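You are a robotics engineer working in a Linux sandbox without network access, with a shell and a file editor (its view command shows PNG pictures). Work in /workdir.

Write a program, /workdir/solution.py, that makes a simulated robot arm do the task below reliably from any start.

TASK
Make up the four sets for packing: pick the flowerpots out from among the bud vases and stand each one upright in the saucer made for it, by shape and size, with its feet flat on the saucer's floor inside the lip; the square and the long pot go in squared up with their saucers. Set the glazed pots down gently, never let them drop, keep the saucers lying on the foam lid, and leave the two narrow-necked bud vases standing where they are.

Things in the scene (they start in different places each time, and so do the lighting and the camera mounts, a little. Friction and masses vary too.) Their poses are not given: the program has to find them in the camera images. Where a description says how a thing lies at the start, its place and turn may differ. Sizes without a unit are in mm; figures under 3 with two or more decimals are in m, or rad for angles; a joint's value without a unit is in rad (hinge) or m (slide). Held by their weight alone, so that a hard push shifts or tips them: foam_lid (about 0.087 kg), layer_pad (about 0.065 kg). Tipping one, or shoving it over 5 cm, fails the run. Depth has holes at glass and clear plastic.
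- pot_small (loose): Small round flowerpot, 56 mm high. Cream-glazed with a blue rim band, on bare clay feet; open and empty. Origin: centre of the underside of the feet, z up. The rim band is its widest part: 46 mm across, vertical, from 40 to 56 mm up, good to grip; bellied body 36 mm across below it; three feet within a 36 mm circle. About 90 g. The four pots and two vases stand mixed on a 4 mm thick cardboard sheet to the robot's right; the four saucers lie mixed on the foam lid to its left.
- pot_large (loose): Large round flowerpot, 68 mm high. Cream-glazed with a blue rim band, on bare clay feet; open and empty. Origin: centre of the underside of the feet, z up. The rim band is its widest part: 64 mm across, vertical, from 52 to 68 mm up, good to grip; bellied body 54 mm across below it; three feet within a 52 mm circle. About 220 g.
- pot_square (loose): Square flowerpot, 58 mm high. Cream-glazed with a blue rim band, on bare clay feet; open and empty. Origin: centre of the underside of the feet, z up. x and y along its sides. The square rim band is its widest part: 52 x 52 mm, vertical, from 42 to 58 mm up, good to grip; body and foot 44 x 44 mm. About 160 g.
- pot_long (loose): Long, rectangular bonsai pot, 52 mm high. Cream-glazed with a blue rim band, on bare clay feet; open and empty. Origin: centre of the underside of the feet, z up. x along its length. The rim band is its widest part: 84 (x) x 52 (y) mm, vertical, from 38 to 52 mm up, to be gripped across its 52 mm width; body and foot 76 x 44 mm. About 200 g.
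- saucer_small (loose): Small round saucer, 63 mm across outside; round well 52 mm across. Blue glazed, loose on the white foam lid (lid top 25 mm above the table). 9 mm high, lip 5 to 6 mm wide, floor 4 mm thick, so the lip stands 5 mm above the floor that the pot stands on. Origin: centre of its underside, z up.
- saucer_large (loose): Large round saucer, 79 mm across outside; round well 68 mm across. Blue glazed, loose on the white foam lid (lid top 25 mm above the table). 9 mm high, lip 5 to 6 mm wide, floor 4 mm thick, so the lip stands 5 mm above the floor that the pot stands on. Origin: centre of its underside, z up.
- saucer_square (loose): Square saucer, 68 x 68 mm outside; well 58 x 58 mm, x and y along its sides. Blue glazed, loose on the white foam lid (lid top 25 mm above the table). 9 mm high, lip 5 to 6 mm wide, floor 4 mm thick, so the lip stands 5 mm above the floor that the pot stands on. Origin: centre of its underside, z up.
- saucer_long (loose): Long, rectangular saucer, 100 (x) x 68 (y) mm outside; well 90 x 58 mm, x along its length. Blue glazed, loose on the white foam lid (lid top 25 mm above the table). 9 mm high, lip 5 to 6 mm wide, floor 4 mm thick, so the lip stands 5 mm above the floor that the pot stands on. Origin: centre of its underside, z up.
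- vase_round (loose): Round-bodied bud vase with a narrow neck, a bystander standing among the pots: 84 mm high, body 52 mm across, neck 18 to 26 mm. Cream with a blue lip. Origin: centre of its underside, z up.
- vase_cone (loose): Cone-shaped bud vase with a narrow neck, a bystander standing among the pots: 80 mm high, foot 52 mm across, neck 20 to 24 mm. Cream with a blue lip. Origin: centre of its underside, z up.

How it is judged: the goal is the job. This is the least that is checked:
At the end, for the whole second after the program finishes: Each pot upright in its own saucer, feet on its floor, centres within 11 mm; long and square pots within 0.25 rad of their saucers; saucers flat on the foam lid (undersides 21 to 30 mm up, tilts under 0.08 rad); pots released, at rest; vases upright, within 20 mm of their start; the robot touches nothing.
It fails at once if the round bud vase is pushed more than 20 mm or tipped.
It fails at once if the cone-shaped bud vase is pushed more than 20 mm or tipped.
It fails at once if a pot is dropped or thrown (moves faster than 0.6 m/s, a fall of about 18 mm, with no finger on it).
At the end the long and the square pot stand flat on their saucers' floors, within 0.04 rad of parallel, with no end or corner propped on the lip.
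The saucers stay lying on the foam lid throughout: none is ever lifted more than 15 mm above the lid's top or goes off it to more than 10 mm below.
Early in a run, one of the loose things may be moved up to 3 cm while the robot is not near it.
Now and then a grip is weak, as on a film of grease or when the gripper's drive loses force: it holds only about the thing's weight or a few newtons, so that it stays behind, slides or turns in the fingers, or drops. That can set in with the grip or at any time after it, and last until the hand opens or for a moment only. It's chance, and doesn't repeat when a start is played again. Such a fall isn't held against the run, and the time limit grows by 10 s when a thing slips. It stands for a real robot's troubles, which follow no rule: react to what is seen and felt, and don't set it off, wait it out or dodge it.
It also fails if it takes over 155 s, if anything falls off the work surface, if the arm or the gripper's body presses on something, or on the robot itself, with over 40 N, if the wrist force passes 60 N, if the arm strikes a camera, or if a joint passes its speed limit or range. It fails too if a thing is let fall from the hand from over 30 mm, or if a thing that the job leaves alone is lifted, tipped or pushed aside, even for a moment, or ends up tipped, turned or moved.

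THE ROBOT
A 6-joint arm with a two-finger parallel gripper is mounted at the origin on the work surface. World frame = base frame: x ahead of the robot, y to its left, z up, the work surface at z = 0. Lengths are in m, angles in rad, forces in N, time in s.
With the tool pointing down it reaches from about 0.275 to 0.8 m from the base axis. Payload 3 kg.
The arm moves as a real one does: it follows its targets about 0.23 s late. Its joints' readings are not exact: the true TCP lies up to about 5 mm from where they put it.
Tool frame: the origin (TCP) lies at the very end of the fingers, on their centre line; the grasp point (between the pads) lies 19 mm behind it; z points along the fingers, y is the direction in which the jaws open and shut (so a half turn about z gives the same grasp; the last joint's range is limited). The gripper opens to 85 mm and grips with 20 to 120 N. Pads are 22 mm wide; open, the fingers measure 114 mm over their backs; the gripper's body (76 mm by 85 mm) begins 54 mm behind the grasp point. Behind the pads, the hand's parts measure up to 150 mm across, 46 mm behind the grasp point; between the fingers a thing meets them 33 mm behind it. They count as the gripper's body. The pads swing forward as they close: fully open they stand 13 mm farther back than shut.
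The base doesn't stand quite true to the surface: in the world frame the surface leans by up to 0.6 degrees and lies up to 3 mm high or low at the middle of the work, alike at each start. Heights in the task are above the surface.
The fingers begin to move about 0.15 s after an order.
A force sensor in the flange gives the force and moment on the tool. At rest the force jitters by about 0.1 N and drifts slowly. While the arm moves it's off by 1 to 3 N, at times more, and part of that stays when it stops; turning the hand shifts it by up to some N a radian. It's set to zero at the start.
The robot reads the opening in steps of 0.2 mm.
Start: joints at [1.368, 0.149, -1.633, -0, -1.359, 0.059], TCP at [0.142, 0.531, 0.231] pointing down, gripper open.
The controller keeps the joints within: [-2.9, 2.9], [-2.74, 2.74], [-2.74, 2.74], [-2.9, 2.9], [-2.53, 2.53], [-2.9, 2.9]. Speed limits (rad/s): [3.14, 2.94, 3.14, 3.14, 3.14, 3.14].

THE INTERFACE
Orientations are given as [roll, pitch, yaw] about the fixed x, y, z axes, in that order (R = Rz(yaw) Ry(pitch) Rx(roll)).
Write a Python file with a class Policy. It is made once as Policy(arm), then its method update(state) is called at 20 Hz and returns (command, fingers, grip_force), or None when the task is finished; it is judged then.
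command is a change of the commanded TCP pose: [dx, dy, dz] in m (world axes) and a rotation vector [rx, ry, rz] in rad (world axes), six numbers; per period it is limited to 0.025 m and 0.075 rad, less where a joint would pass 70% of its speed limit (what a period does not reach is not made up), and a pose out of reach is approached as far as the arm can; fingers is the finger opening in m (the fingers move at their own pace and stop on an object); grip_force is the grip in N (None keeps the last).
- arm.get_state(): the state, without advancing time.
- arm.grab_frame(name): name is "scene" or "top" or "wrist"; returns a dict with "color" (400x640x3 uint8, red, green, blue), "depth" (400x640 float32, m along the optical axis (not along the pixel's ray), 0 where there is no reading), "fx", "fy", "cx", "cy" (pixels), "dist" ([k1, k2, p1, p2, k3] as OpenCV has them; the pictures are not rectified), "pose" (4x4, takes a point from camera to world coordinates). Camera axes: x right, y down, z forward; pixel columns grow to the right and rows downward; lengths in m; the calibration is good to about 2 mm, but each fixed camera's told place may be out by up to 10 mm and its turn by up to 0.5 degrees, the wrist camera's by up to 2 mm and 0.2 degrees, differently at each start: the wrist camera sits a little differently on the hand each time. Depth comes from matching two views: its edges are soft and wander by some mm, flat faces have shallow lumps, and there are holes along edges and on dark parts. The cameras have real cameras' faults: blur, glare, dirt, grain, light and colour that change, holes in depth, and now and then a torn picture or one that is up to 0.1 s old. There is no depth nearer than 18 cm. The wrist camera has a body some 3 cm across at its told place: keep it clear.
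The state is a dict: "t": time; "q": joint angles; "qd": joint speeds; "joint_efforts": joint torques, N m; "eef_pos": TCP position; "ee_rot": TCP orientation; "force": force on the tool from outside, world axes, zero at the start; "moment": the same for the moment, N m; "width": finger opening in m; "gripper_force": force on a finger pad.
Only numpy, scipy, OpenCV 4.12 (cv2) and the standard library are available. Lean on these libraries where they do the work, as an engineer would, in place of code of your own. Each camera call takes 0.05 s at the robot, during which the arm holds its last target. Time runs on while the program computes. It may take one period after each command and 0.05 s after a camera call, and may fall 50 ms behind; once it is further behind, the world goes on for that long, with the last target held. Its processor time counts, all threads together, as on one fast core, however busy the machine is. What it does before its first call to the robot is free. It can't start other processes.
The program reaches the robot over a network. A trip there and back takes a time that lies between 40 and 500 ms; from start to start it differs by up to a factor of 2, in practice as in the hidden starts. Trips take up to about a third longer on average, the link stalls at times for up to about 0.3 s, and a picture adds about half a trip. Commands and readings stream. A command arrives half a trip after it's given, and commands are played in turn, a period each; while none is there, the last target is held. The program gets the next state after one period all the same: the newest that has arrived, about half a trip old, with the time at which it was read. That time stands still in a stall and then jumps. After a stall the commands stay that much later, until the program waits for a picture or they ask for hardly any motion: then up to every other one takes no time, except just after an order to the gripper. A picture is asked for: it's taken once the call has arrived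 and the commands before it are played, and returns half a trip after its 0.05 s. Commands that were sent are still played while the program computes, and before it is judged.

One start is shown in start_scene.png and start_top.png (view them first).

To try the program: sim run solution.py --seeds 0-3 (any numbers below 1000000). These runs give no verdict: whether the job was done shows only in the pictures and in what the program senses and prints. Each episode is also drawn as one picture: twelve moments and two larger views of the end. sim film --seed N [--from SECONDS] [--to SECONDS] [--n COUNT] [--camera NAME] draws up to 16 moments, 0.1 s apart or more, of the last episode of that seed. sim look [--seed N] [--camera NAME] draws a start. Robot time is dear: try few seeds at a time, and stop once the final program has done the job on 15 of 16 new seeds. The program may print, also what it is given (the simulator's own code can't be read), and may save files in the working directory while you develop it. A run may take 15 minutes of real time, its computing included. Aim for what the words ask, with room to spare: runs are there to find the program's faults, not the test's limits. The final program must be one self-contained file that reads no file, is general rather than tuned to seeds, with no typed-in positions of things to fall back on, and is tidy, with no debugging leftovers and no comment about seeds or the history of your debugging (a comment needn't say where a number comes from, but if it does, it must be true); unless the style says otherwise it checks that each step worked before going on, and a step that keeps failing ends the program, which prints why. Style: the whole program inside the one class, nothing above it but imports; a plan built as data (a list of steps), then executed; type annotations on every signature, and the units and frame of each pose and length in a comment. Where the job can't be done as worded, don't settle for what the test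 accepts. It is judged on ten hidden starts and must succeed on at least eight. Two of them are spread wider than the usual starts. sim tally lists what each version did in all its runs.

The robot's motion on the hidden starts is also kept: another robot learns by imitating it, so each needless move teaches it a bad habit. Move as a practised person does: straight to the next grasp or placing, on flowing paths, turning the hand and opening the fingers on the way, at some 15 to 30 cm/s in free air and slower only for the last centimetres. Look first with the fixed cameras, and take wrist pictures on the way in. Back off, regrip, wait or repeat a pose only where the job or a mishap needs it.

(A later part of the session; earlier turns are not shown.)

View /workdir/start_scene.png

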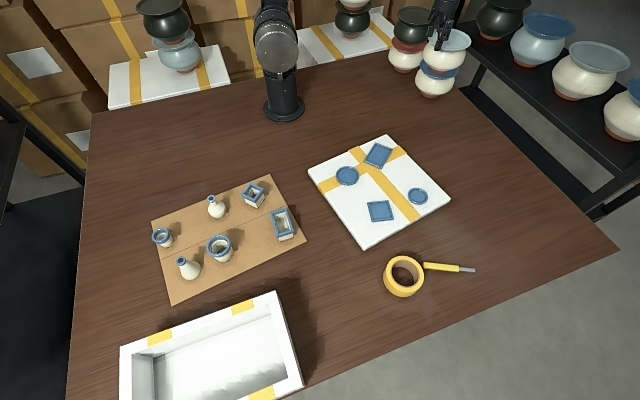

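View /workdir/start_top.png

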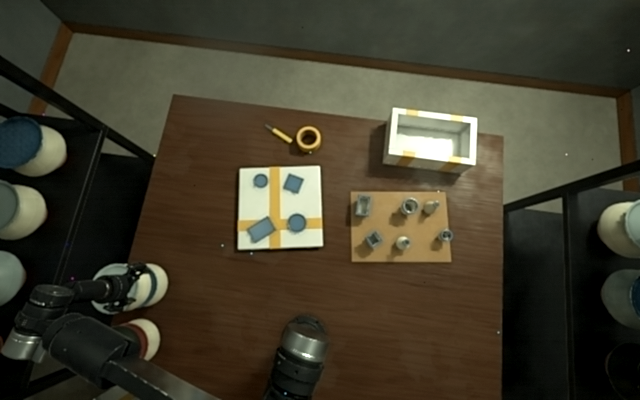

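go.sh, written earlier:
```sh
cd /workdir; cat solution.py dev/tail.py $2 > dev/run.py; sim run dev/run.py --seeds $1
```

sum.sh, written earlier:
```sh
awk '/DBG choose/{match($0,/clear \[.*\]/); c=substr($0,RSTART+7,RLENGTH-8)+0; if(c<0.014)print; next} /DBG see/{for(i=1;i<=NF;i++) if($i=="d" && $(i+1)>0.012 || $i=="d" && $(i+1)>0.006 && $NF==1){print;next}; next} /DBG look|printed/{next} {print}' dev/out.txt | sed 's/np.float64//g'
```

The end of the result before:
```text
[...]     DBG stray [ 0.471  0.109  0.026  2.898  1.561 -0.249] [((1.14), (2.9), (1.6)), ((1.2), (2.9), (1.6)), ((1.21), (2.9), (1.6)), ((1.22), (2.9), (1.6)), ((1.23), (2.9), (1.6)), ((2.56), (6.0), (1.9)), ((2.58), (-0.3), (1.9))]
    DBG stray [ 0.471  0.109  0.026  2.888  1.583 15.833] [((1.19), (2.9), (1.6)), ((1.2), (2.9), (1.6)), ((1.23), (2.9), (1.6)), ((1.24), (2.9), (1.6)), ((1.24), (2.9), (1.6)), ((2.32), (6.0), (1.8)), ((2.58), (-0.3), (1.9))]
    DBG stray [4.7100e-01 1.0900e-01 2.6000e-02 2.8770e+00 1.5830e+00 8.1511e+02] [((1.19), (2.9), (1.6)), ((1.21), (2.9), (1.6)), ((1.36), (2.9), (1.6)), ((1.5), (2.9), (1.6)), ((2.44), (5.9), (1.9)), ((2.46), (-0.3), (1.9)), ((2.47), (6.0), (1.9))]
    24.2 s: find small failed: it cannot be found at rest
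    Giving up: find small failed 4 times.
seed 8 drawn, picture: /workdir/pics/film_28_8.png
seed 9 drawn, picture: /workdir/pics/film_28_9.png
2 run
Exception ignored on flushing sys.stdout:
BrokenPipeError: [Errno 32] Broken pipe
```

```bash
cd /workdir && cat >> dev/u.py <<'E'
def policy_at(r,i,_c={}):
    import sys;sys.path.insert(0,'/workdir')
    from solution import Policy
    if r not in _c: _c[r]=load(r)
    fr,log=_c[r]
    class A:
        def grab_frame(s,n): return s.d[n]
    a=A();a.d={'wrist':fr[0],'scene':fr[1]};P=Policy(a);P.update(log[0][0])
    T,P.fixtures=pickle.loads(fr[i]['T']);P.things={k:P.Thing(**dict(t,shape=P.Shape(*t['shape']))) for k,t in T.items()}
    a.d={fr[i]['name']:fr[i]};P.pose=fr[i]['cmd'].copy()
    return P,P._grab(fr[i]['name'])
E
python3 dev/show.py 31de319c | head -9; cat > dev/t6.py <<'E'
from u import *
from scipy.spatial.transform import Rotation as R
P,f=policy_at('31de319c',5)
t=P._cloud(f,True);c=np.array([.471,.109,.026]);q=R.from_euler('ZY',[2.895,1.58]).inv().apply(t-c)*1000+[0,0,28]
q=q[(np.hypot(q[:,0],q[:,1])<35)&(q[:,2]>-15)&(q[:,2]<70)]
img=np.zeros((800,1200,3),np.uint8)
m=abs(q[:,1])<5
img[(400+q[m,0]*10).astype(int),(200+q[m,2]*10).astype(int)]=255
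m=q[:,0]<0
img[(400+np.hypot(q[m,0],q[m,1])*10).astype(int),(200+q[m,2]*10).astype(int)]=(0,255,0)
img=cv2.dilate(img,np.ones((2,2)))
for r in (14,18,23):
    for s in(1,-1): cv2.line(img,(200,400+s*r*10),(760,400+s*r*10),(0,0,160))
img[:400,800:]=cv2.resize(f['color'][100:300,220:420,::-1],(400,400))
cv2.imwrite('dev/a.png',img)
E
python3 dev/t6.py
```

View /workdir/dev/a.png

```text
0 wrist 0.00 0.09 [0.142 0.531 0.231 1.309 0.   ] [0.142 0.531 0.231] w 0.085
1 scene 0.00 0.21 [0.142 0.531 0.231 1.309 0.   ] [0.142 0.531 0.231] w 0.085
2 wrist 1.77 1.93 [0.423 0.333 0.231 1.209 0.   ] [0.386 0.358 0.233] w 0.085
3 wrist 3.90 4.05 [ 0.472 -0.084  0.111  1.324  0.   ] [ 0.475 -0.076  0.142] w 0.066
4 wrist 3.90 4.17 [ 0.472 -0.084  0.111  1.324  0.   ] [ 0.474 -0.081  0.124] w 0.066
5 wrist 8.07 8.21 [0.517 0.05  0.17  1.324 0.   ] [0.517 0.053 0.171] w 0.066
6 scene 8.07 8.54 [0.517 0.05  0.17  1.324 0.   ] [0.517 0.05  0.17 ] w 0.066
7 top 8.07 8.67 [0.517 0.05  0.17  1.324 0.   ] [0.517 0.05  0.171] w 0.066
8 wrist 8.72 8.84 [0.517 0.05  0.17  1.324 0.   ] [0.517 0.05  0.171] w 0.066
DBG look {'pot_small': 0.36, 'pot_large': 0.41, 'pot_square': 0.37, 'pot_long': 0.43, 'vase_a': 0.54, 'vase_b': 0.46}
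```

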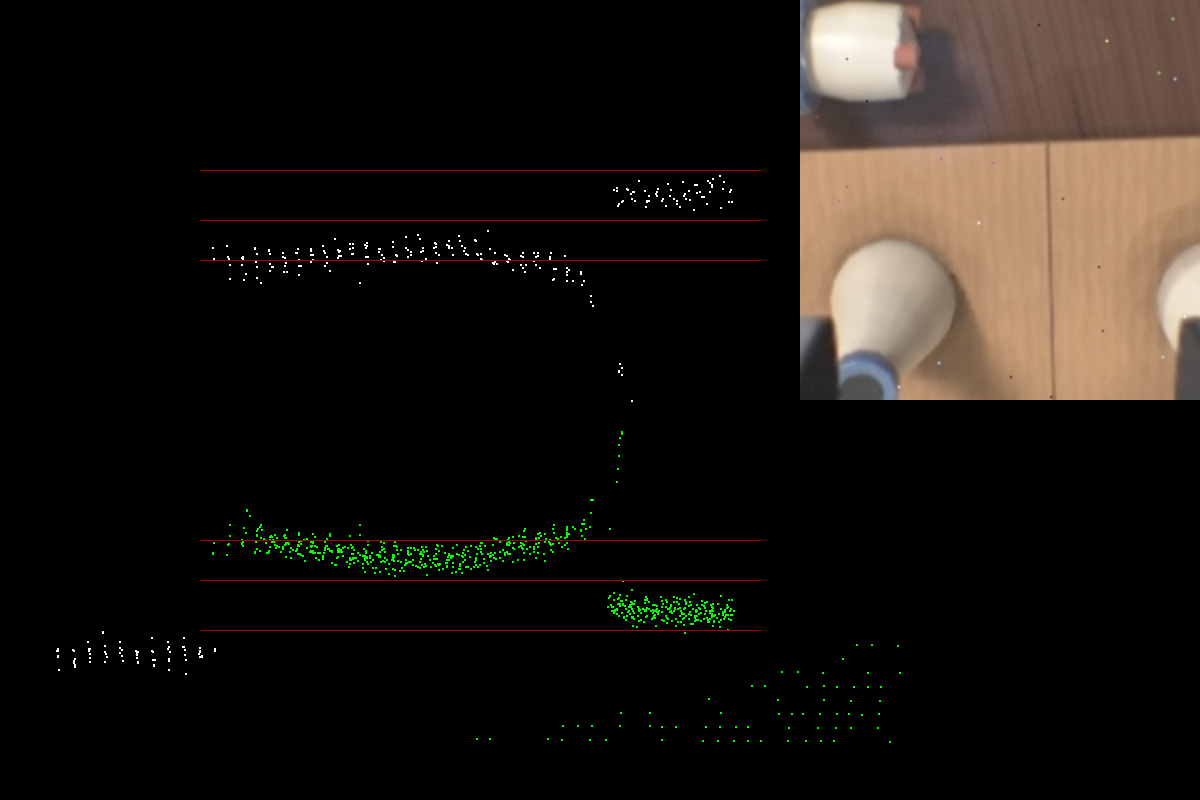

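```bash
cd /workdir && python3 - <<'E'
s=open('solution.py').read()
def rep(a,b,n=1):
    global s
    assert s.count(a)>=1,a
    s=s.replace(a,b)
def cut(a,b,new):
    global s
    i=s.index(a);j=s.index(b,i) if b else len(s)
    s=s[:i]+new+s[j:]
cut("    def _shell_distance","    @staticmethod\n    def _skew",'''    def _shell_distance(self, shape: Shape, points: np.ndarray, eye: np.ndarray) -> np.ndarray:
        """Distance (m) of points from those faces of a pot that look towards `eye`, all in the pot's own frame."""
        out, up = self._outline_distance(shape, points[:, :2]), points[:, 2]
        outer = self._outline_distance(shape, points[:, :2] + 0.001 * (eye[:2] - points[:, :2])) > out
        waist = shape.height - self.BAND
        belly = 0.0 if shape.symmetry else 0.0025 * np.sin(np.pi * np.clip(up / waist, 0, 1))
        band = np.where(outer, -0.0007, -0.0055)
        body = np.where(outer, 0.0005, -0.002) - shape.inset + belly
        bottom = shape.floor if eye[2] > shape.floor else 0.003
        return np.min([np.hypot(out - np.clip(out, -0.0055, -0.0007), up - shape.height),
                       np.hypot(out - band, up - np.clip(up, waist, shape.height)),
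                       np.hypot(out - body, up - np.clip(up, 0.001, waist)),
                       np.hypot(np.maximum(out - body, 0), up - bottom)], axis=0)

''')
rep("""            shell = self._shell_distance(shape, (points - [hold[0], 0, hold[1]]) @ turn) / 0.001
""","""            local = (np.vstack([points, self.mount[:3, 3]]) - [hold[0], 0, hold[1]]) @ turn
            shell = self._shell_distance(shape, local[:-1], local[-1]) / 0.001
""")
rep("""            return 1000 * self._shell_distance(shape, Rotation.from_euler("ZYZ", pose[3:]).inv().apply(points - pose[:3]) + centre)
""","""            local = (np.vstack([points, frame["pose"][:3, 3]]) - pose[:3]) @ Rotation.from_euler("ZYZ", pose[3:]).as_matrix() + centre
            return 1000 * self._shell_distance(shape, local[:-1], local[-1])
""")
rep("""[(round(f.cost, 2), *f.x[3:5].round(1)) for f in sorted(fits, key=attrgetter("cost"))[:7]])""","""round(best.cost, 2), "other", round(min([f.cost for f in fits if Rotation.from_euler("ZY", f.x[3:5]).apply([0, 0, 1]) @ Rotation.from_euler("ZY", best.x[3:5]).apply([0, 0, 1]) < 0.9] + [9]), 2), "air", round(self._unseen_share(frame, Rotation.from_euler("ZYZ", best.x[3:]).apply(hull - centre) + best.x[:3]), 2))""")
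rep("best.cost > 1.0","best.cost > 1.8")
rep("        self.program = self._execute()","        np.set_printoptions(suppress=True)  # DBG\n        self.program = self._execute()")
open('solution.py','w').write(s)
E
cat > dev/t7.py <<'E'
from u import *
import time
for r,idx,key in [('31de319c',[5,8,11,14],'pot_small')]:
    for i in idx:
        P,f=policy_at(r,i);t=time.process_time();p=P._fit_stray(f,key,P.things[key].xy);print(time.process_time()-t)
E
OMP_NUM_THREADS=1 python3 dev/t7.py | grep -v look; python3 dev/t5.py 2>&1| grep hold | sed 's/np.float64//g' | awk 'NR%2==0' | head -24
```

```text
DBG stray [  0.47    0.11    0.024   2.882   1.579 -16.71 ] 0.86 other 2.58 air 0.14
0.27189382799999995
DBG stray [ 0.47   0.109  0.025  2.899  1.581 -0.519] 0.89 other 2.58 air 0.13
0.2804209819999999
DBG stray [ 0.47   0.11   0.024  2.895  1.582 -0.142] 0.97 other 2.77 air 0.15
0.273348398
DBG stray [0.47  0.11  0.024 2.895 1.577 0.135] 0.99 other 2.71 air 0.15
0.2647803550000001
DBG hold square [ 0.     -0.0175  0.    ] [-0.0018 -0.0321  0.0076] [(2.46), (2.46)] 102 185 120
DBG hold small [ 0.     -0.0164  0.    ] [-0.0016 -0.0298  0.0392] [(2.12), (2.12)] 107 180 46
DBG hold large [ 0.     -0.0249  0.    ] [-0.0001 -0.0413 -0.0041] [(1.57), (1.57)] 94 200 234
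DBG hold long [ 0.     -0.0113  0.    ] [-0.0001 -0.0263 -0.0108] [(1.81), (1.81)] 84 200 127
DBG hold large [ 0.     -0.0249  0.    ] [-0.0009 -0.0401  0.007 ] [(2.13), (2.13)] 96 200 234
DBG hold long [ 0.     -0.0113  0.    ] [-0.0012 -0.0261  0.0057] [(1.82), (1.82)] 85 200 120
DBG hold square [ 0.     -0.0175  0.    ] [ 0.0004 -0.0319 -0.0197] [(1.6), (1.6)] 99 184 106
DBG hold small [ 0.     -0.0164  0.    ] [-0.     -0.0323 -0.0162] [(3.39), (3.39)] 103 179 49
DBG hold long [ 0.     -0.0113  0.    ] [-0.0005 -0.0263 -0.0094] [(1.63), (1.63)] 84 200 142
DBG hold small [ 0.     -0.0164  0.    ] [-0.0003 -0.0316 -0.0142] [(1.68), (1.67)] 106 180 44
DBG hold large [ 0.     -0.0249  0.    ] [-0.0015 -0.0442  0.014 ] [(2.74), (2.74)] 95 200 255
DBG hold square [ 0.     -0.0175  0.    ] [-0.0004 -0.0316 -0.0304] [(1.95), (1.95)] 100 186 109
DBG hold square [ 0.     -0.0175  0.    ] [-0.0014 -0.0323  0.0005] [(1.99), (1.99)] 101 185 114
DBG hold small [ 0.     -0.0164  0.    ] [-0.0008 -0.0301  0.0361] [(2.04), (2.04)] 106 179 42
DBG hold long [ 0.     -0.0113  0.    ] [ 0.001  -0.0257 -0.0265] [(1.78), (1.78)] 83 200 117
DBG hold long [ 0.     -0.0113  0.    ] [ 0.0008 -0.0258 -0.0232] [(1.64), (1.64)] 83 200 130
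DBG hold large [ 0.     -0.0249  0.    ] [ 0.0009 -0.0435 -0.0389] [(3.77), (3.77)] 94 190 235
DBG hold square [ 0.     -0.0175  0.    ] [-0.0004 -0.0321 -0.006 ] [(2.22), (2.22)] 100 184 98
DBG hold small [ 0.     -0.0164  0.    ] [-0.0023 -0.0302  0.1009] [(4.9), (4.2)] 106 179 26
DBG hold large [ 0.     -0.0249  0.    ] [-0.0003 -0.0402  0.0067] [(5.15), (5.15)] 95 200 208
DBG hold long [ 0.     -0.0113  0.    ] [-0.0003 -0.0259 -0.0087] [(1.96), (1.96)] 84 200 122
DBG hold long [ 0.     -0.0113  0.    ] [ 0.     -0.026  -0.0125] [(1.78), (1.78)] 84 200 121
DBG hold small [ 0.     -0.0164  0.    ] [ 0.     -0.0327 -0.024 ] [(2.36), (2.34)] 104 179 45
DBG hold large [ 0.     -0.0249  0.    ] [ 0.0004 -0.0409 -0.0122] [(2.08), (2.08)] 94 200 240
```

```bash
cd /workdir && sed -i 's|3 \* shell / np.sqrt(len(shell) + 1)|3 * shell / np.sqrt(len(shell) + 100)|; s|\[0.0, 0.003, 0.08\]|[0.0, 0.003, 0.1]|' solution.py && python3 dev/t5.py 2>&1| grep "hold small" | sed 's/np.float64//g' | awk 'NR%2==0'; sh dev/go.sh 8-9 dev/drop.py > dev/out.txt; sh dev/sum.sh
```

```text
DBG hold small [ 0.     -0.0164  0.    ] [-0.0012 -0.0301  0.0275] [(1.15), (1.15)] 107 180 46
DBG hold small [ 0.     -0.0164  0.    ] [ 0.0008 -0.0329 -0.0477] [(2.84), (2.87)] 103 179 49
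DBG hold small [ 0.     -0.0164  0.    ] [-0.0001 -0.0314 -0.0183] [(0.92), (0.92)] 106 180 44
DBG hold small [ 0.     -0.0164  0.    ] [-0.0004 -0.0302  0.0252] [(1.2), (1.2)] 106 179 42
DBG hold small [ 0.     -0.0164  0.    ] [-0.0002 -0.0321 -0.0121] [(1.45), (1.5)] 106 179 26
DBG hold small [ 0.     -0.0164  0.    ] [ 0.0007 -0.0336 -0.0567] [(1.83), (1.83)] 104 179 45
DBG hold small [ 0.     -0.0164  0.    ] [-0.0001 -0.0321 -0.028 ] [(1.73), (1.73)] 105 180 45
DBG hold small [ 0.     -0.0164  0.    ] [-0.0014 -0.0306  0.026 ] [(1.19), (1.19)] 107 180 43
DBG hold small [ 0.     -0.0164  0.    ] [-0.     -0.0309 -0.014 ] [(0.94), (0.94)] 106 180 25
seed 8: ran (89.73 s, 2.27 s of it while the program computed)
  peaks (forces smoothed over 0.04 s; joint_speed as a share of its limit): {'wrist_N': 20.71, 'joint_speed': 0.48}
    ID 66de37d3
    DBG saucers [0.51, 0.57, 0.82, 0.74]
    DBG saucers [0.51, 0.82, 0.82, 0.79]
    DBG saucers [0.51, 0.82, 0.82, 0.8]
    DROP long 8.4167 [ 0.505 -0.025  0.122]
    8.7 s: place long failed: it slipped out of the fingers
    DBG fault long off 0.1096 skew 0.787 tilt 0.127 dz 0.0007 score 0.92 0.80
    DBG hold long [-0.0004 -0.0263  0.    ] [-0.005  -0.0244  0.061 ] [(0.93), (12.44)] 89 200 67
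    DBG touch long above 0.0042 cmd 0.0000 [-2.1 -1.6 -1.9  1.1 14.1] 27.853841185569763
    DBG fault long off 0.0031 skew 0.007 tilt 0.002 dz 0.0002 score 0.93 0.41
    DROP small 22.6583 [0.554 0.006 0.127]
    23.1 s: place small failed: it slipped out of the fingers
    DBG stray [ 0.584  0.212  0.048  1.537  1.568 -0.224] 1.01 other 2.72 air 0.16
    DBG stray [ 0.584  0.211  0.048  1.536  1.568 21.679] 0.86 other 2.95 air 0.14
    DBG fault small off 0.0897 skew 0.000 tilt 0.000 dz 0.0180 score 0.00 0.94
    DBG fault long off 0.0026 skew 0.007 tilt 0.007 dz -0.0006 score 0.58 0.41
    DBG standup [0.583 0.183] 0.048 1.54 1.57 [0.585 0.222 0.039 1.536 0.8  ] [36.7 17.6 16.2 14.4 13.1 12.8] [0.004 0.004 0.003 0.004 0.004 0.003]
    DBG touch small above -0.0005 cmd -0.0030 [-4.8 -5.1 -4.5 -4.5  0.2] 22.948506474494934
    DBG hold small [-0.0003 -0.0314  0.    ] [ 0.0002 -0.0317 -0.0291] [(1.66), (1.66)] 105 180 40
    DBG touch small above -0.0009 cmd -0.0038 [-0.4  0.1 -0.7  1.2  4.2] 23.06758224964142
    DBG fault small off 0.0003 skew 0.000 tilt 0.012 dz -0.0009 score 0.87 0.51
    50.5 s: place large failed: it slipped out of the fingers
    DBG fault large off 0.4808 skew 0.000 tilt 0.001 dz -0.0219 score 0.85 0.81
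    DBG fault small off 0.0003 skew 0.000 tilt 0.012 dz -0.0009 score 0.87 0.51
    DBG fault long off 0.0026 skew 0.007 tilt 0.007 dz -0.0006 score 0.58 0.41
    DROP large 53.6583 [ 0.563 -0.41   0.048]
    54.0 s: place large failed: it slipped out of the fingers
    DBG fault large off 0.4779 skew 0.000 tilt 0.002 dz -0.0217 score 0.74 0.81
    DBG fault small off 0.0003 skew 0.000 tilt 0.012 dz -0.0009 score 0.87 0.51
    DBG fault long off 0.0026 skew 0.007 tilt 0.007 dz -0.0006 score 0.58 0.41
    DBG hold large [-0.0005 -0.0398  0.    ] [-0.0014 -0.0405  0.0149] [(0.87), (0.87)] 96 200 230
    DBG touch large above -0.0010 cmd -0.0037 [-1.7 -2.  -1.7  0.7  6.3] 25.36919944243266
    DBG fault large off 0.0011 skew 0.000 tilt 0.002 dz -0.0008 score 0.90 0.46
    DROP square 67.0667 [0.609 0.027 0.125]
    DBG hold square [-0.0003 -0.0323  0.    ] [-0.0011 -0.0408 -0.0026] [(1.3), (1.3)] 98 177 161
    67.5 s: place square failed: it slipped out of the fingers
    DBG stray [0.577 0.02  0.051 4.591 1.464 0.011] 0.48 other 0.9 air 0.06
    DBG stray [0.575 0.021 0.052 4.591 1.469 0.01 ] 0.46 other 1.53 air 0.06
    DBG fault square off 0.0552 skew 0.116 tilt 0.000 dz 0.0178 score 0.00 0.82
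    DBG fault small off 0.0013 skew 0.000 tilt 0.017 dz -0.0010 score 0.75 0.59
    DBG fault large off 0.0028 skew 0.000 tilt 0.013 dz -0.0010 score 0.65 0.46
    DBG fault long off 0.0026 skew 0.007 tilt 0.007 dz -0.0006 score 0.58 0.41
    DBG standup [0.579 0.049] 0.049 -1.69 1.47 [ 0.574  0.006  0.041 -1.691  0.45 ] [ 8.4  8.8  8.8 13.9  8.9  8.9] [0.012 0.009 0.008 0.012 0.009 0.008]
    DBG touch square above -0.0032 cmd -0.0060 [-7.2 -6.7 -6.7 -6.9 -6.9] 26.942148598318454
    DBG hold square [ 0.0002 -0.0323 -0.    ] [ 0.0003 -0.0319 -0.0012] [(0.82), (0.82)] 99 183 114
    DBG touch square above 0.0003 cmd -0.0020 [-1.9 -1.8 -1.7 -0.9  1.9] 23.898786306381226
    DBG fault square off 0.0008 skew 0.000 tilt 0.005 dz 0.0001 score 0.87 0.46
    All four pots stand in their saucers.
seed 9: ran (53.03 s, 0.8 s of it while the program computed)
  peaks (forces smoothed over 0.04 s; joint_speed as a share of its limit): {'wrist_N': 21.73, 'joint_speed': 0.25}
    ID d76c1537
    DBG saucers [0.86, 0.78, 0.8, 0.71]
    DROP small 7.7833 [0.574 0.269 0.144]
    DBG hold small [ 0.0003 -0.0314  0.    ] [-0.     -0.0323 -0.0319] [(1.56), (1.56)] 105 180 46
    8.2 s: place small failed: it slipped out of the fingers
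    DBG fault small off 0.0057 skew 0.000 tilt 0.010 dz -0.0011 score 0.78 0.87
    DBG see pot_square [ 387.4 -192.7] 0.749 z 0.0057 sc 0.62 d 0.0122 sk -0.094 w 0
    DROP large 14.375 [ 0.515 -0.072  0.156]
    14.7 s: place large failed: it slipped out of the fingers
    DBG fault large off 0.2642 skew 0.000 tilt 0.031 dz -0.0240 score 0.86 0.80
    DBG fault small off 0.0057 skew 0.000 tilt 0.010 dz -0.0011 score 0.78 0.87
    DBG hold large [-0.0005 -0.0399  0.    ] [ 0.0003 -0.0432 -0.0424] [(1.68), (1.68)] 93 191 249
    DBG touch large above -0.0013 cmd -0.0040 [-3.2 -3.2 -3.2 -1.5  1.9] 30.534624215215445
    DBG fault large off 0.0005 skew 0.000 tilt 0.004 dz -0.0010 score 0.84 0.45
    DROP long 28.6417 [ 0.513 -0.264  0.15 ]
    28.9 s: place long failed: it slipped out of the fingers
    DBG fault long off 0.5629 skew 0.936 tilt 0.002 dz -0.0225 score 0.79 0.70
    DBG fault small off 0.0057 skew 0.000 tilt 0.010 dz -0.0011 score 0.78 0.87
    DBG fault large off 0.0005 skew 0.000 tilt 0.004 dz -0.0010 score 0.84 0.45
    DBG hold long [-0.0004 -0.0264  0.    ] [-0.0014 -0.0268  0.0046] [(0.82), (0.82)] 85 200 152
    DBG touch long above 0.0002 cmd -0.0028 [-2.7 -2.8 -2.6 -0.5  3.6] 24.179026186466217
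    DBG fault long off 0.0024 skew 0.001 tilt 0.002 dz 0.0003 score 0.90 0.36
    DROP square 43.0917 [ 0.382 -0.176  0.13 ]
    43.4 s: place square failed: it slipped out of the fingers
    DBG fault square off 0.3170 skew 0.567 tilt 0.005 dz -0.0228 score 0.80 0.80
    DBG fault small off 0.0057 skew 0.000 tilt 0.010 dz -0.0011 score 0.78 0.87
    DBG fault large off 0.0005 skew 0.000 tilt 0.004 dz -0.0010 score 0.84 0.45
    DBG fault long off 0.0024 skew 0.001 tilt 0.002 dz 0.0003 score 0.90 0.36
    DBG hold square [-0.0006 -0.0322  0.    ] [-0.0016 -0.0321  0.0035] [(0.89), (0.89)] 101 185 116
    DBG touch square above 0.0002 cmd -0.0020 [-1.9 -1.4 -1.6 -1.5  7.7] 27.462960183620453
    DBG fault square off 0.0017 skew 0.000 tilt 0.003 dz 0.0003 score 0.89 0.46
    All four pots stand in their saucers.
seed 8 drawn, picture: /workdir/pics/film_30_8.png
seed 9 drawn, picture: /workdir/pics/film_30_9.png
2 run
```

```bash
cd /workdir && python3 dev/log.py 66de37d3 49.3 51.3 | cut -c1-150; sim film --seed 8 --from 23 --to 38 --n 16 --camera scene
```

View /workdir/pics/film_30_8.png

```text
49.33 [ 569.3 -411.7   47.1] [0.49 0.  ] [ 569.4 -411.5   62.7] F [-1.5  4.3  0.1] M [-0.    0.   -0.07] w 84.0/84 g 0.0 cpu 0.00
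49.38 [ 569.3 -411.7   47.1] [0.49 0.  ] [ 569.2 -411.4   57.8] F [-2.1  3.9 -0.3] M [ 0.    0.01 -0.06] w 84.0/84 g 0.0 cpu 0.00
49.43 [ 569.3 -411.7   47.1] [0.49 0.  ] [ 569.1 -411.4   53.7] F [-1.6  4.3 -0.7] M [-0.01 -0.01 -0.05] w 84.0/84 g 0.0 cpu 0.00
49.48 [ 569.3 -411.7   47.1] [0.49 0.  ] [ 569.1 -411.4   51.5] F [-1.5  3.8 -0.6] M [-0.01 -0.   -0.07] w 84.0/0 g 0.0 cpu 0.00
49.53 [ 569.3 -411.7   47.1] [0.49 0.  ] [ 569.2 -411.5   50.3] F [-1.4  3.6 -0.1] M [-0.    0.   -0.06] w 84.0/0 g 0.0 cpu 0.00
49.58 [ 569.3 -411.7   47.1] [0.49 0.  ] [ 569.3 -411.6   49.6] F [-2.   4.1  0.3] M [-0.01  0.   -0.06] w 84.0/0 g 0.0 cpu 0.00
49.62 [ 569.3 -411.7   47.1] [0.49 0.  ] [ 569.4 -411.6   49.2] F [-1.9  4.1  0.3] M [-0.01  0.01 -0.06] w 84.0/0 g 0.0 cpu 0.00
49.66 [ 569.3 -411.7   47.1] [0.49 0.  ] [ 569.5 -411.7   49. ] F [-1.4  4.2  0.2] M [-0.01 -0.01 -0.07] w 84.0/0 g 0.0 cpu 0.00
49.73 [ 569.3 -411.7   47.1] [0.49 0.  ] [ 569.5 -411.7   48.7] F [-1.3  4.1  0.3] M [ 0.   -0.   -0.06] w 80.6/0 g 0.0 cpu 0.00
49.78 [ 569.3 -411.7   47.1] [0.49 0.  ] [ 569.5 -411.7   48.5] F [-1.4  4.5  0.6] M [-0.02 -0.   -0.07] w 72.9/0 g 0.0 cpu 0.00
49.83 [ 569.3 -411.7   47.1] [0.49 0.  ] [ 569.5 -411.7   48.3] F [-2.   4.2  0.4] M [-0.02  0.   -0.06] w 65.9/0 g 0.0 cpu 0.00
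49.87 [ 569.3 -411.7   49.4] [0.49 0.  ] [ 569.6 -411.8   48.5] F [-3.3  5.2  9.6] M [ 0.29  0.4  -0.09] w 62.3/58 g 22.3 cpu 0.00
49.92 [ 569.3 -411.7   53.9] [0.49 0.  ] [ 569.6 -411.8   48.5] F [-3.8  5.2 17. ] M [ 0.15  0.34 -0.09] w 62.3/58 g 24.2 cpu 0.00
49.98 [ 569.3 -411.7   60.8] [0.49 0.  ] [ 569.6 -411.8   48.5] F [-4.   5.  17.2] M [ 0.16  0.34 -0.09] w 62.3/58 g 24.2 cpu 0.00
50.01 [ 569.3 -411.7   69.9] [0.49 0.  ] [ 569.6 -411.8   48.5] F [-3.9  4.8 16.9] M [ 0.19  0.32 -0.1 ] w 62.3/58 g 24.2 cpu 0.00
50.01 [ 569.3 -411.7   81.2] [0.49 0.  ] [ 569.6 -411.8   48.5] F [-3.9  4.8 16.9] M [ 0.19  0.32 -0.1 ] w 62.3/58 g 24.2 cpu 0.00
50.01 [ 569.3 -411.7   94.7] [0.49 0.  ] [ 569.6 -411.8   48.5] F [-3.9  4.8 16.9] M [ 0.19  0.32 -0.1 ] w 62.3/58 g 24.2 cpu 0.00
50.18 [ 569.3 -411.7  108.2] [0.49 0.  ] [ 569.6 -411.8   48.5] F [-1.6  3.8 16.2] M [-0.06  0.03 -0.1 ] w 62.3/58 g 24.1 cpu 0.00
50.22 [ 569.3 -411.7  120.4] [0.49 0.  ] [ 569.5 -411.8   48.5] F [ 1.8  0.  10.5] M [-0.76 -0.83 -0.08] w 62.3/58 g 23.8 cpu 0.00
50.27 [ 569.3 -411.7  130.8] [0.49 0.  ] [ 568.7 -411.2   48.8] F [-1.5  3.4 -2.5] M [-0.03 -0.06 -0.06] w 62.3/58 g 24.5 cpu 0.00
50.33 [ 568.9 -409.5  139.4] [0.49 0.  ] [ 566.8 -410.    50.3] F [-2.   3.2 -3. ] M [-0.01 -0.02 -0.05] w 61.7/58 g 26.9 cpu 0.00
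50.37 [ 568.  -405.   146.3] [0.49 0.  ] [ 565.2 -409.    53.5] F [-2.7  4.  -2.9] M [ 0.02  0.02 -0.05] w 62.1/58 g 10.0 cpu 0.00
50.43 [ 566.8 -398.3  151.4] [0.49 0.  ] [ 564.9 -408.7   64.1] F [-2.1  4.6 -0.9] M [ 0.12  0.08 -0.05] w 62.1/58 g 4.1 cpu 0.00
50.48 [ 565.2 -389.4  154.8] [0.49 0.  ] [ 565.8 -409.3   73.8] F [-1.7  3.4 -0.5] M [-0.01 -0.02 -0.06] w 60.8/58 g 0.0 cpu 0.00
50.52 [ 563.9 -382.6  160.5] [0.49 0.  ] [ 567.2 -410.3   86.5] F [-0.9  3.8 -1.1] M [-0.03 -0.04 -0.05] w 58.3/84 g 0.0 cpu 0.00
50.58 [ 563.  -378.2  165.4] [0.49 0.  ] [ 568.2 -410.9   98.7] F [-1.6  3.6  0.2] M [-0.03 -0.02 -0.05] w 58.3/84 g 0.0 cpu 0.00
50.62 [ 562.4 -376.   168.7] [0.49 0.  ] [ 568.3 -411.   109.8] F [-1.5  3.2 -0.4] M [-0.02 -0.04 -0.06] w 58.3/84 g 0.0 cpu 0.00
50.68 [ 562.2 -376.   170. ] [0.49 0.  ] [ 567.4 -410.4  121.1] F [-1.6  3.5 -0.4] M [-0.03 -0.04 -0.06] w 58.3/84 g 0.0 cpu 0.00
50.73 [ 562.3 -378.3  170. ] [0.49 0.  ] [ 566.1 -409.3  130. ] F [-2.4  3.6 -1.2] M [-0.04  0.05 -0.06] w 58.3/84 g 0.0 cpu 0.00
50.78 [ 562.9 -382.8  170. ] [0.49 0.  ] [ 566.2 -407.2  139.6] F [-1.3  3.   0.3] M [-0.08 -0.   -0.05] w 58.3/84 g 0.0 cpu 0.00
50.83 [ 563.9 -389.6  170. ] [0.49 0.  ] [ 566.3 -403.7  146.7] F [-1.1  3.   1.1] M [-0.05 -0.02 -0.05] w 58.3/84 g 0.0 cpu 0.00
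50.88 [ 565.1 -397.2  170. ] [0.49 0.  ] [ 565.7 -397.9  153.5] F [-1.3  3.3  0.6] M [-0.01 -0.   -0.04] w 64.2/84 g 0.0 cpu 0.00
50.93 [ 566.1 -403.1  170. ] [0.49 0.  ] [ 564.6 -390.9  159.7] F [-2.1  4.4 -0.2] M [ 0.02 -0.02 -0.07] w 72.3/84 g 0.0 cpu 0.00
50.98 [ 566.8 -407.3  170. ] [0.49 0.  ] [ 563.8 -386.2  163.7] F [-1.7  4.2 -0.8] M [ 0.05  0.   -0.07] w 79.1/84 g 0.0 cpu 0.00
51.03 [ 567.2 -409.8  170. ] [0.49 0.  ] [ 563.6 -383.3  166.6] F [-1.6  4.2  0.5] M [ 0.05 -0.   -0.04] w 83.7/84 g 0.0 cpu 0.00
51.08 [ 567.2 -410.3  170. ] [0.49 0.  ] [ 563.2 -382.3  168.1] F [-1.2  3.5  0.4] M [ 0.02 -0.05 -0.05] w 84.0/84 g 0.0 cpu 0.00
51.12 [ 567.2 -410.3  170. ] [0.49 0.  ] [ 562.5 -381.9  168.2] F [-3.1  3.8 -0.9] M [ 0.01  0.04 -0.05] w 84.0/84 g 0.0 cpu 0.00
51.17 [ 567.2 -410.3  170. ] [0.49 0.  ] [ 563.2 -382.5  169.8] F [-2.1  4.2 -1.3] M [ 0.06  0.01 -0.04] w 84.0/84 g 0.0 cpu 0.00
51.23 [ 567.2 -410.3  170. ] [0.49 0.  ] [ 565.5 -386.1  172.1] F [-1.7  4.6 -0.3] M [ 0.05 -0.02 -0.06] w 84.0/84 g 0.0 cpu 0.00
51.27 [ 567.2 -410.3  170. ] [0.49 0.  ] [ 567.1 -390.1  173.1] F [-1.2  4.9  0.1] M [-0.   -0.02 -0.08] w 84.0/84 g 0.0 cpu 0.00
picture: /workdir/pics/part_2_8.png
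```

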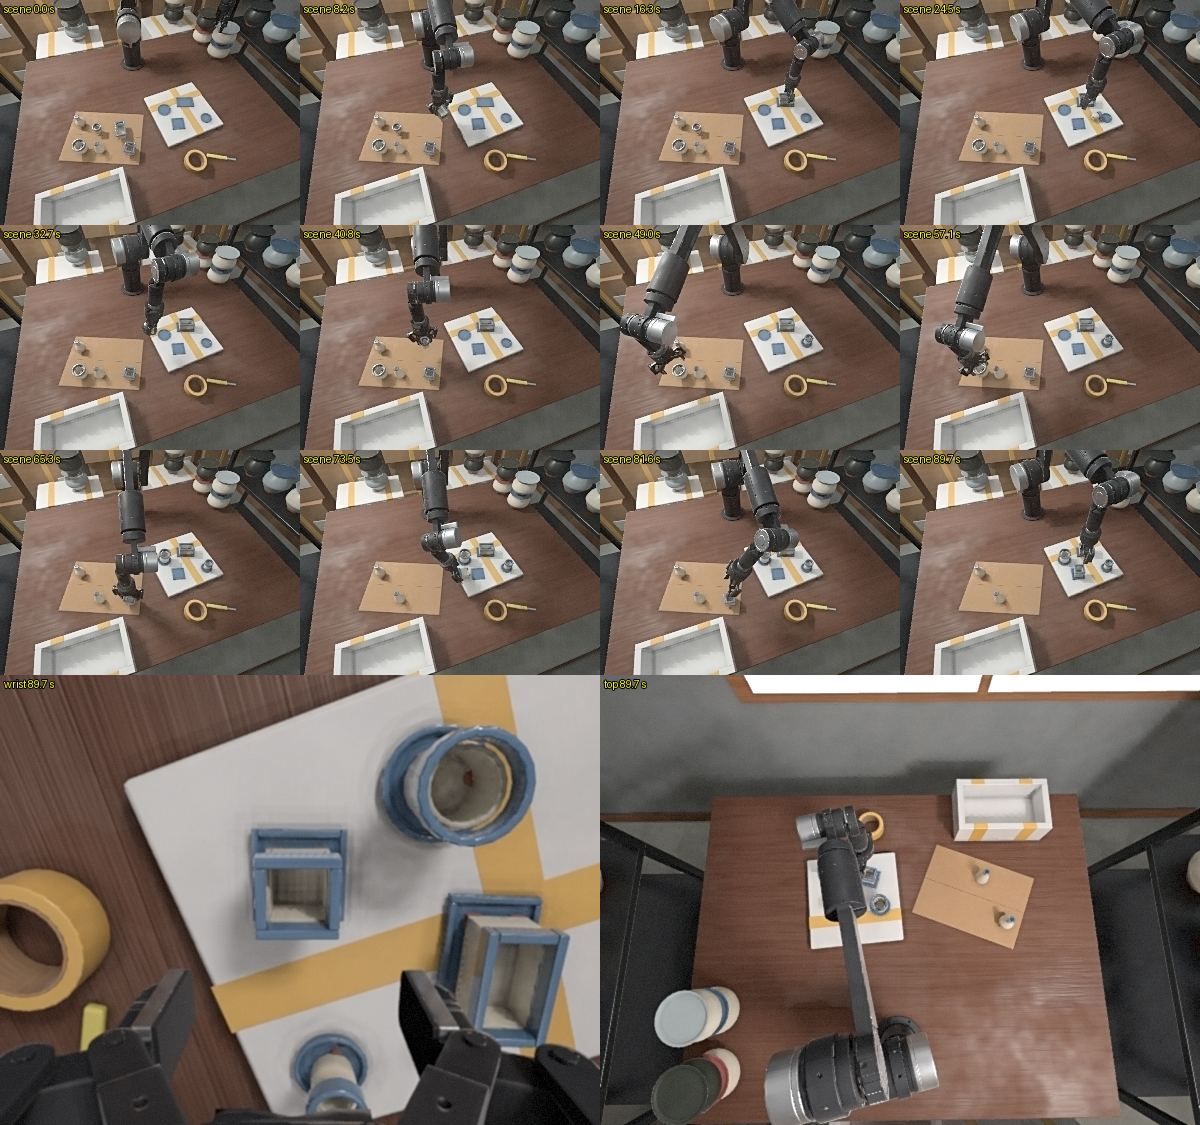

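```bash
cd /workdir && cat > dev/plot.py <<'E'
from u import *
import sys
rows=[]
for r in sys.argv[1:]:
    fr,log=load(r);t=np.array([l[0]['t'] for l in log]);k=np.r_[True,np.diff(t)>0];log=[l for l,a in zip(log,k) if a];t=t[k]
    X=np.array([l[0]['eef_pos'] for l in log]);F=np.array([l[0]['force'][2] for l in log]);W=np.array([l[0]['width'] for l in log]);q6=np.array([l[0]['q'][5] for l in log])
    v=np.linalg.norm(np.gradient(X,t,axis=0),axis=1);img=np.full((420,1900,3),255,np.uint8);sx=1850/t[-1]
    for y in(0,.1,.2,.3): cv2.line(img,(0,400-int(y*1000)),(1900,400-int(y*1000)),(210,210,210))
    for f in fr: cv2.line(img,(int(f['st']['t']*sx),0),(int(f['st']['t']*sx),400),(200,230,200))
    for s in range(0,int(t[-1]),2): cv2.putText(img,str(s),(int(s*sx),415),0,.4,(0,0,0))
    for y,c in((v*1000,(0,0,0)),(X[:,2]*1000,(255,0,0)),(F*10+30,(0,0,255)),(q6*30+340,(0,150,200))):
        cv2.polylines(img,[np.c_[t*sx,400-y].astype(np.int32)],False,c,1,cv2.LINE_AA)
    rows.append(img)
cv2.imwrite('dev/a.png',np.vstack(rows))
E
python3 dev/plot.py 9627afbd cf0adfa3 3ebfc948
```

View /workdir/dev/a.png

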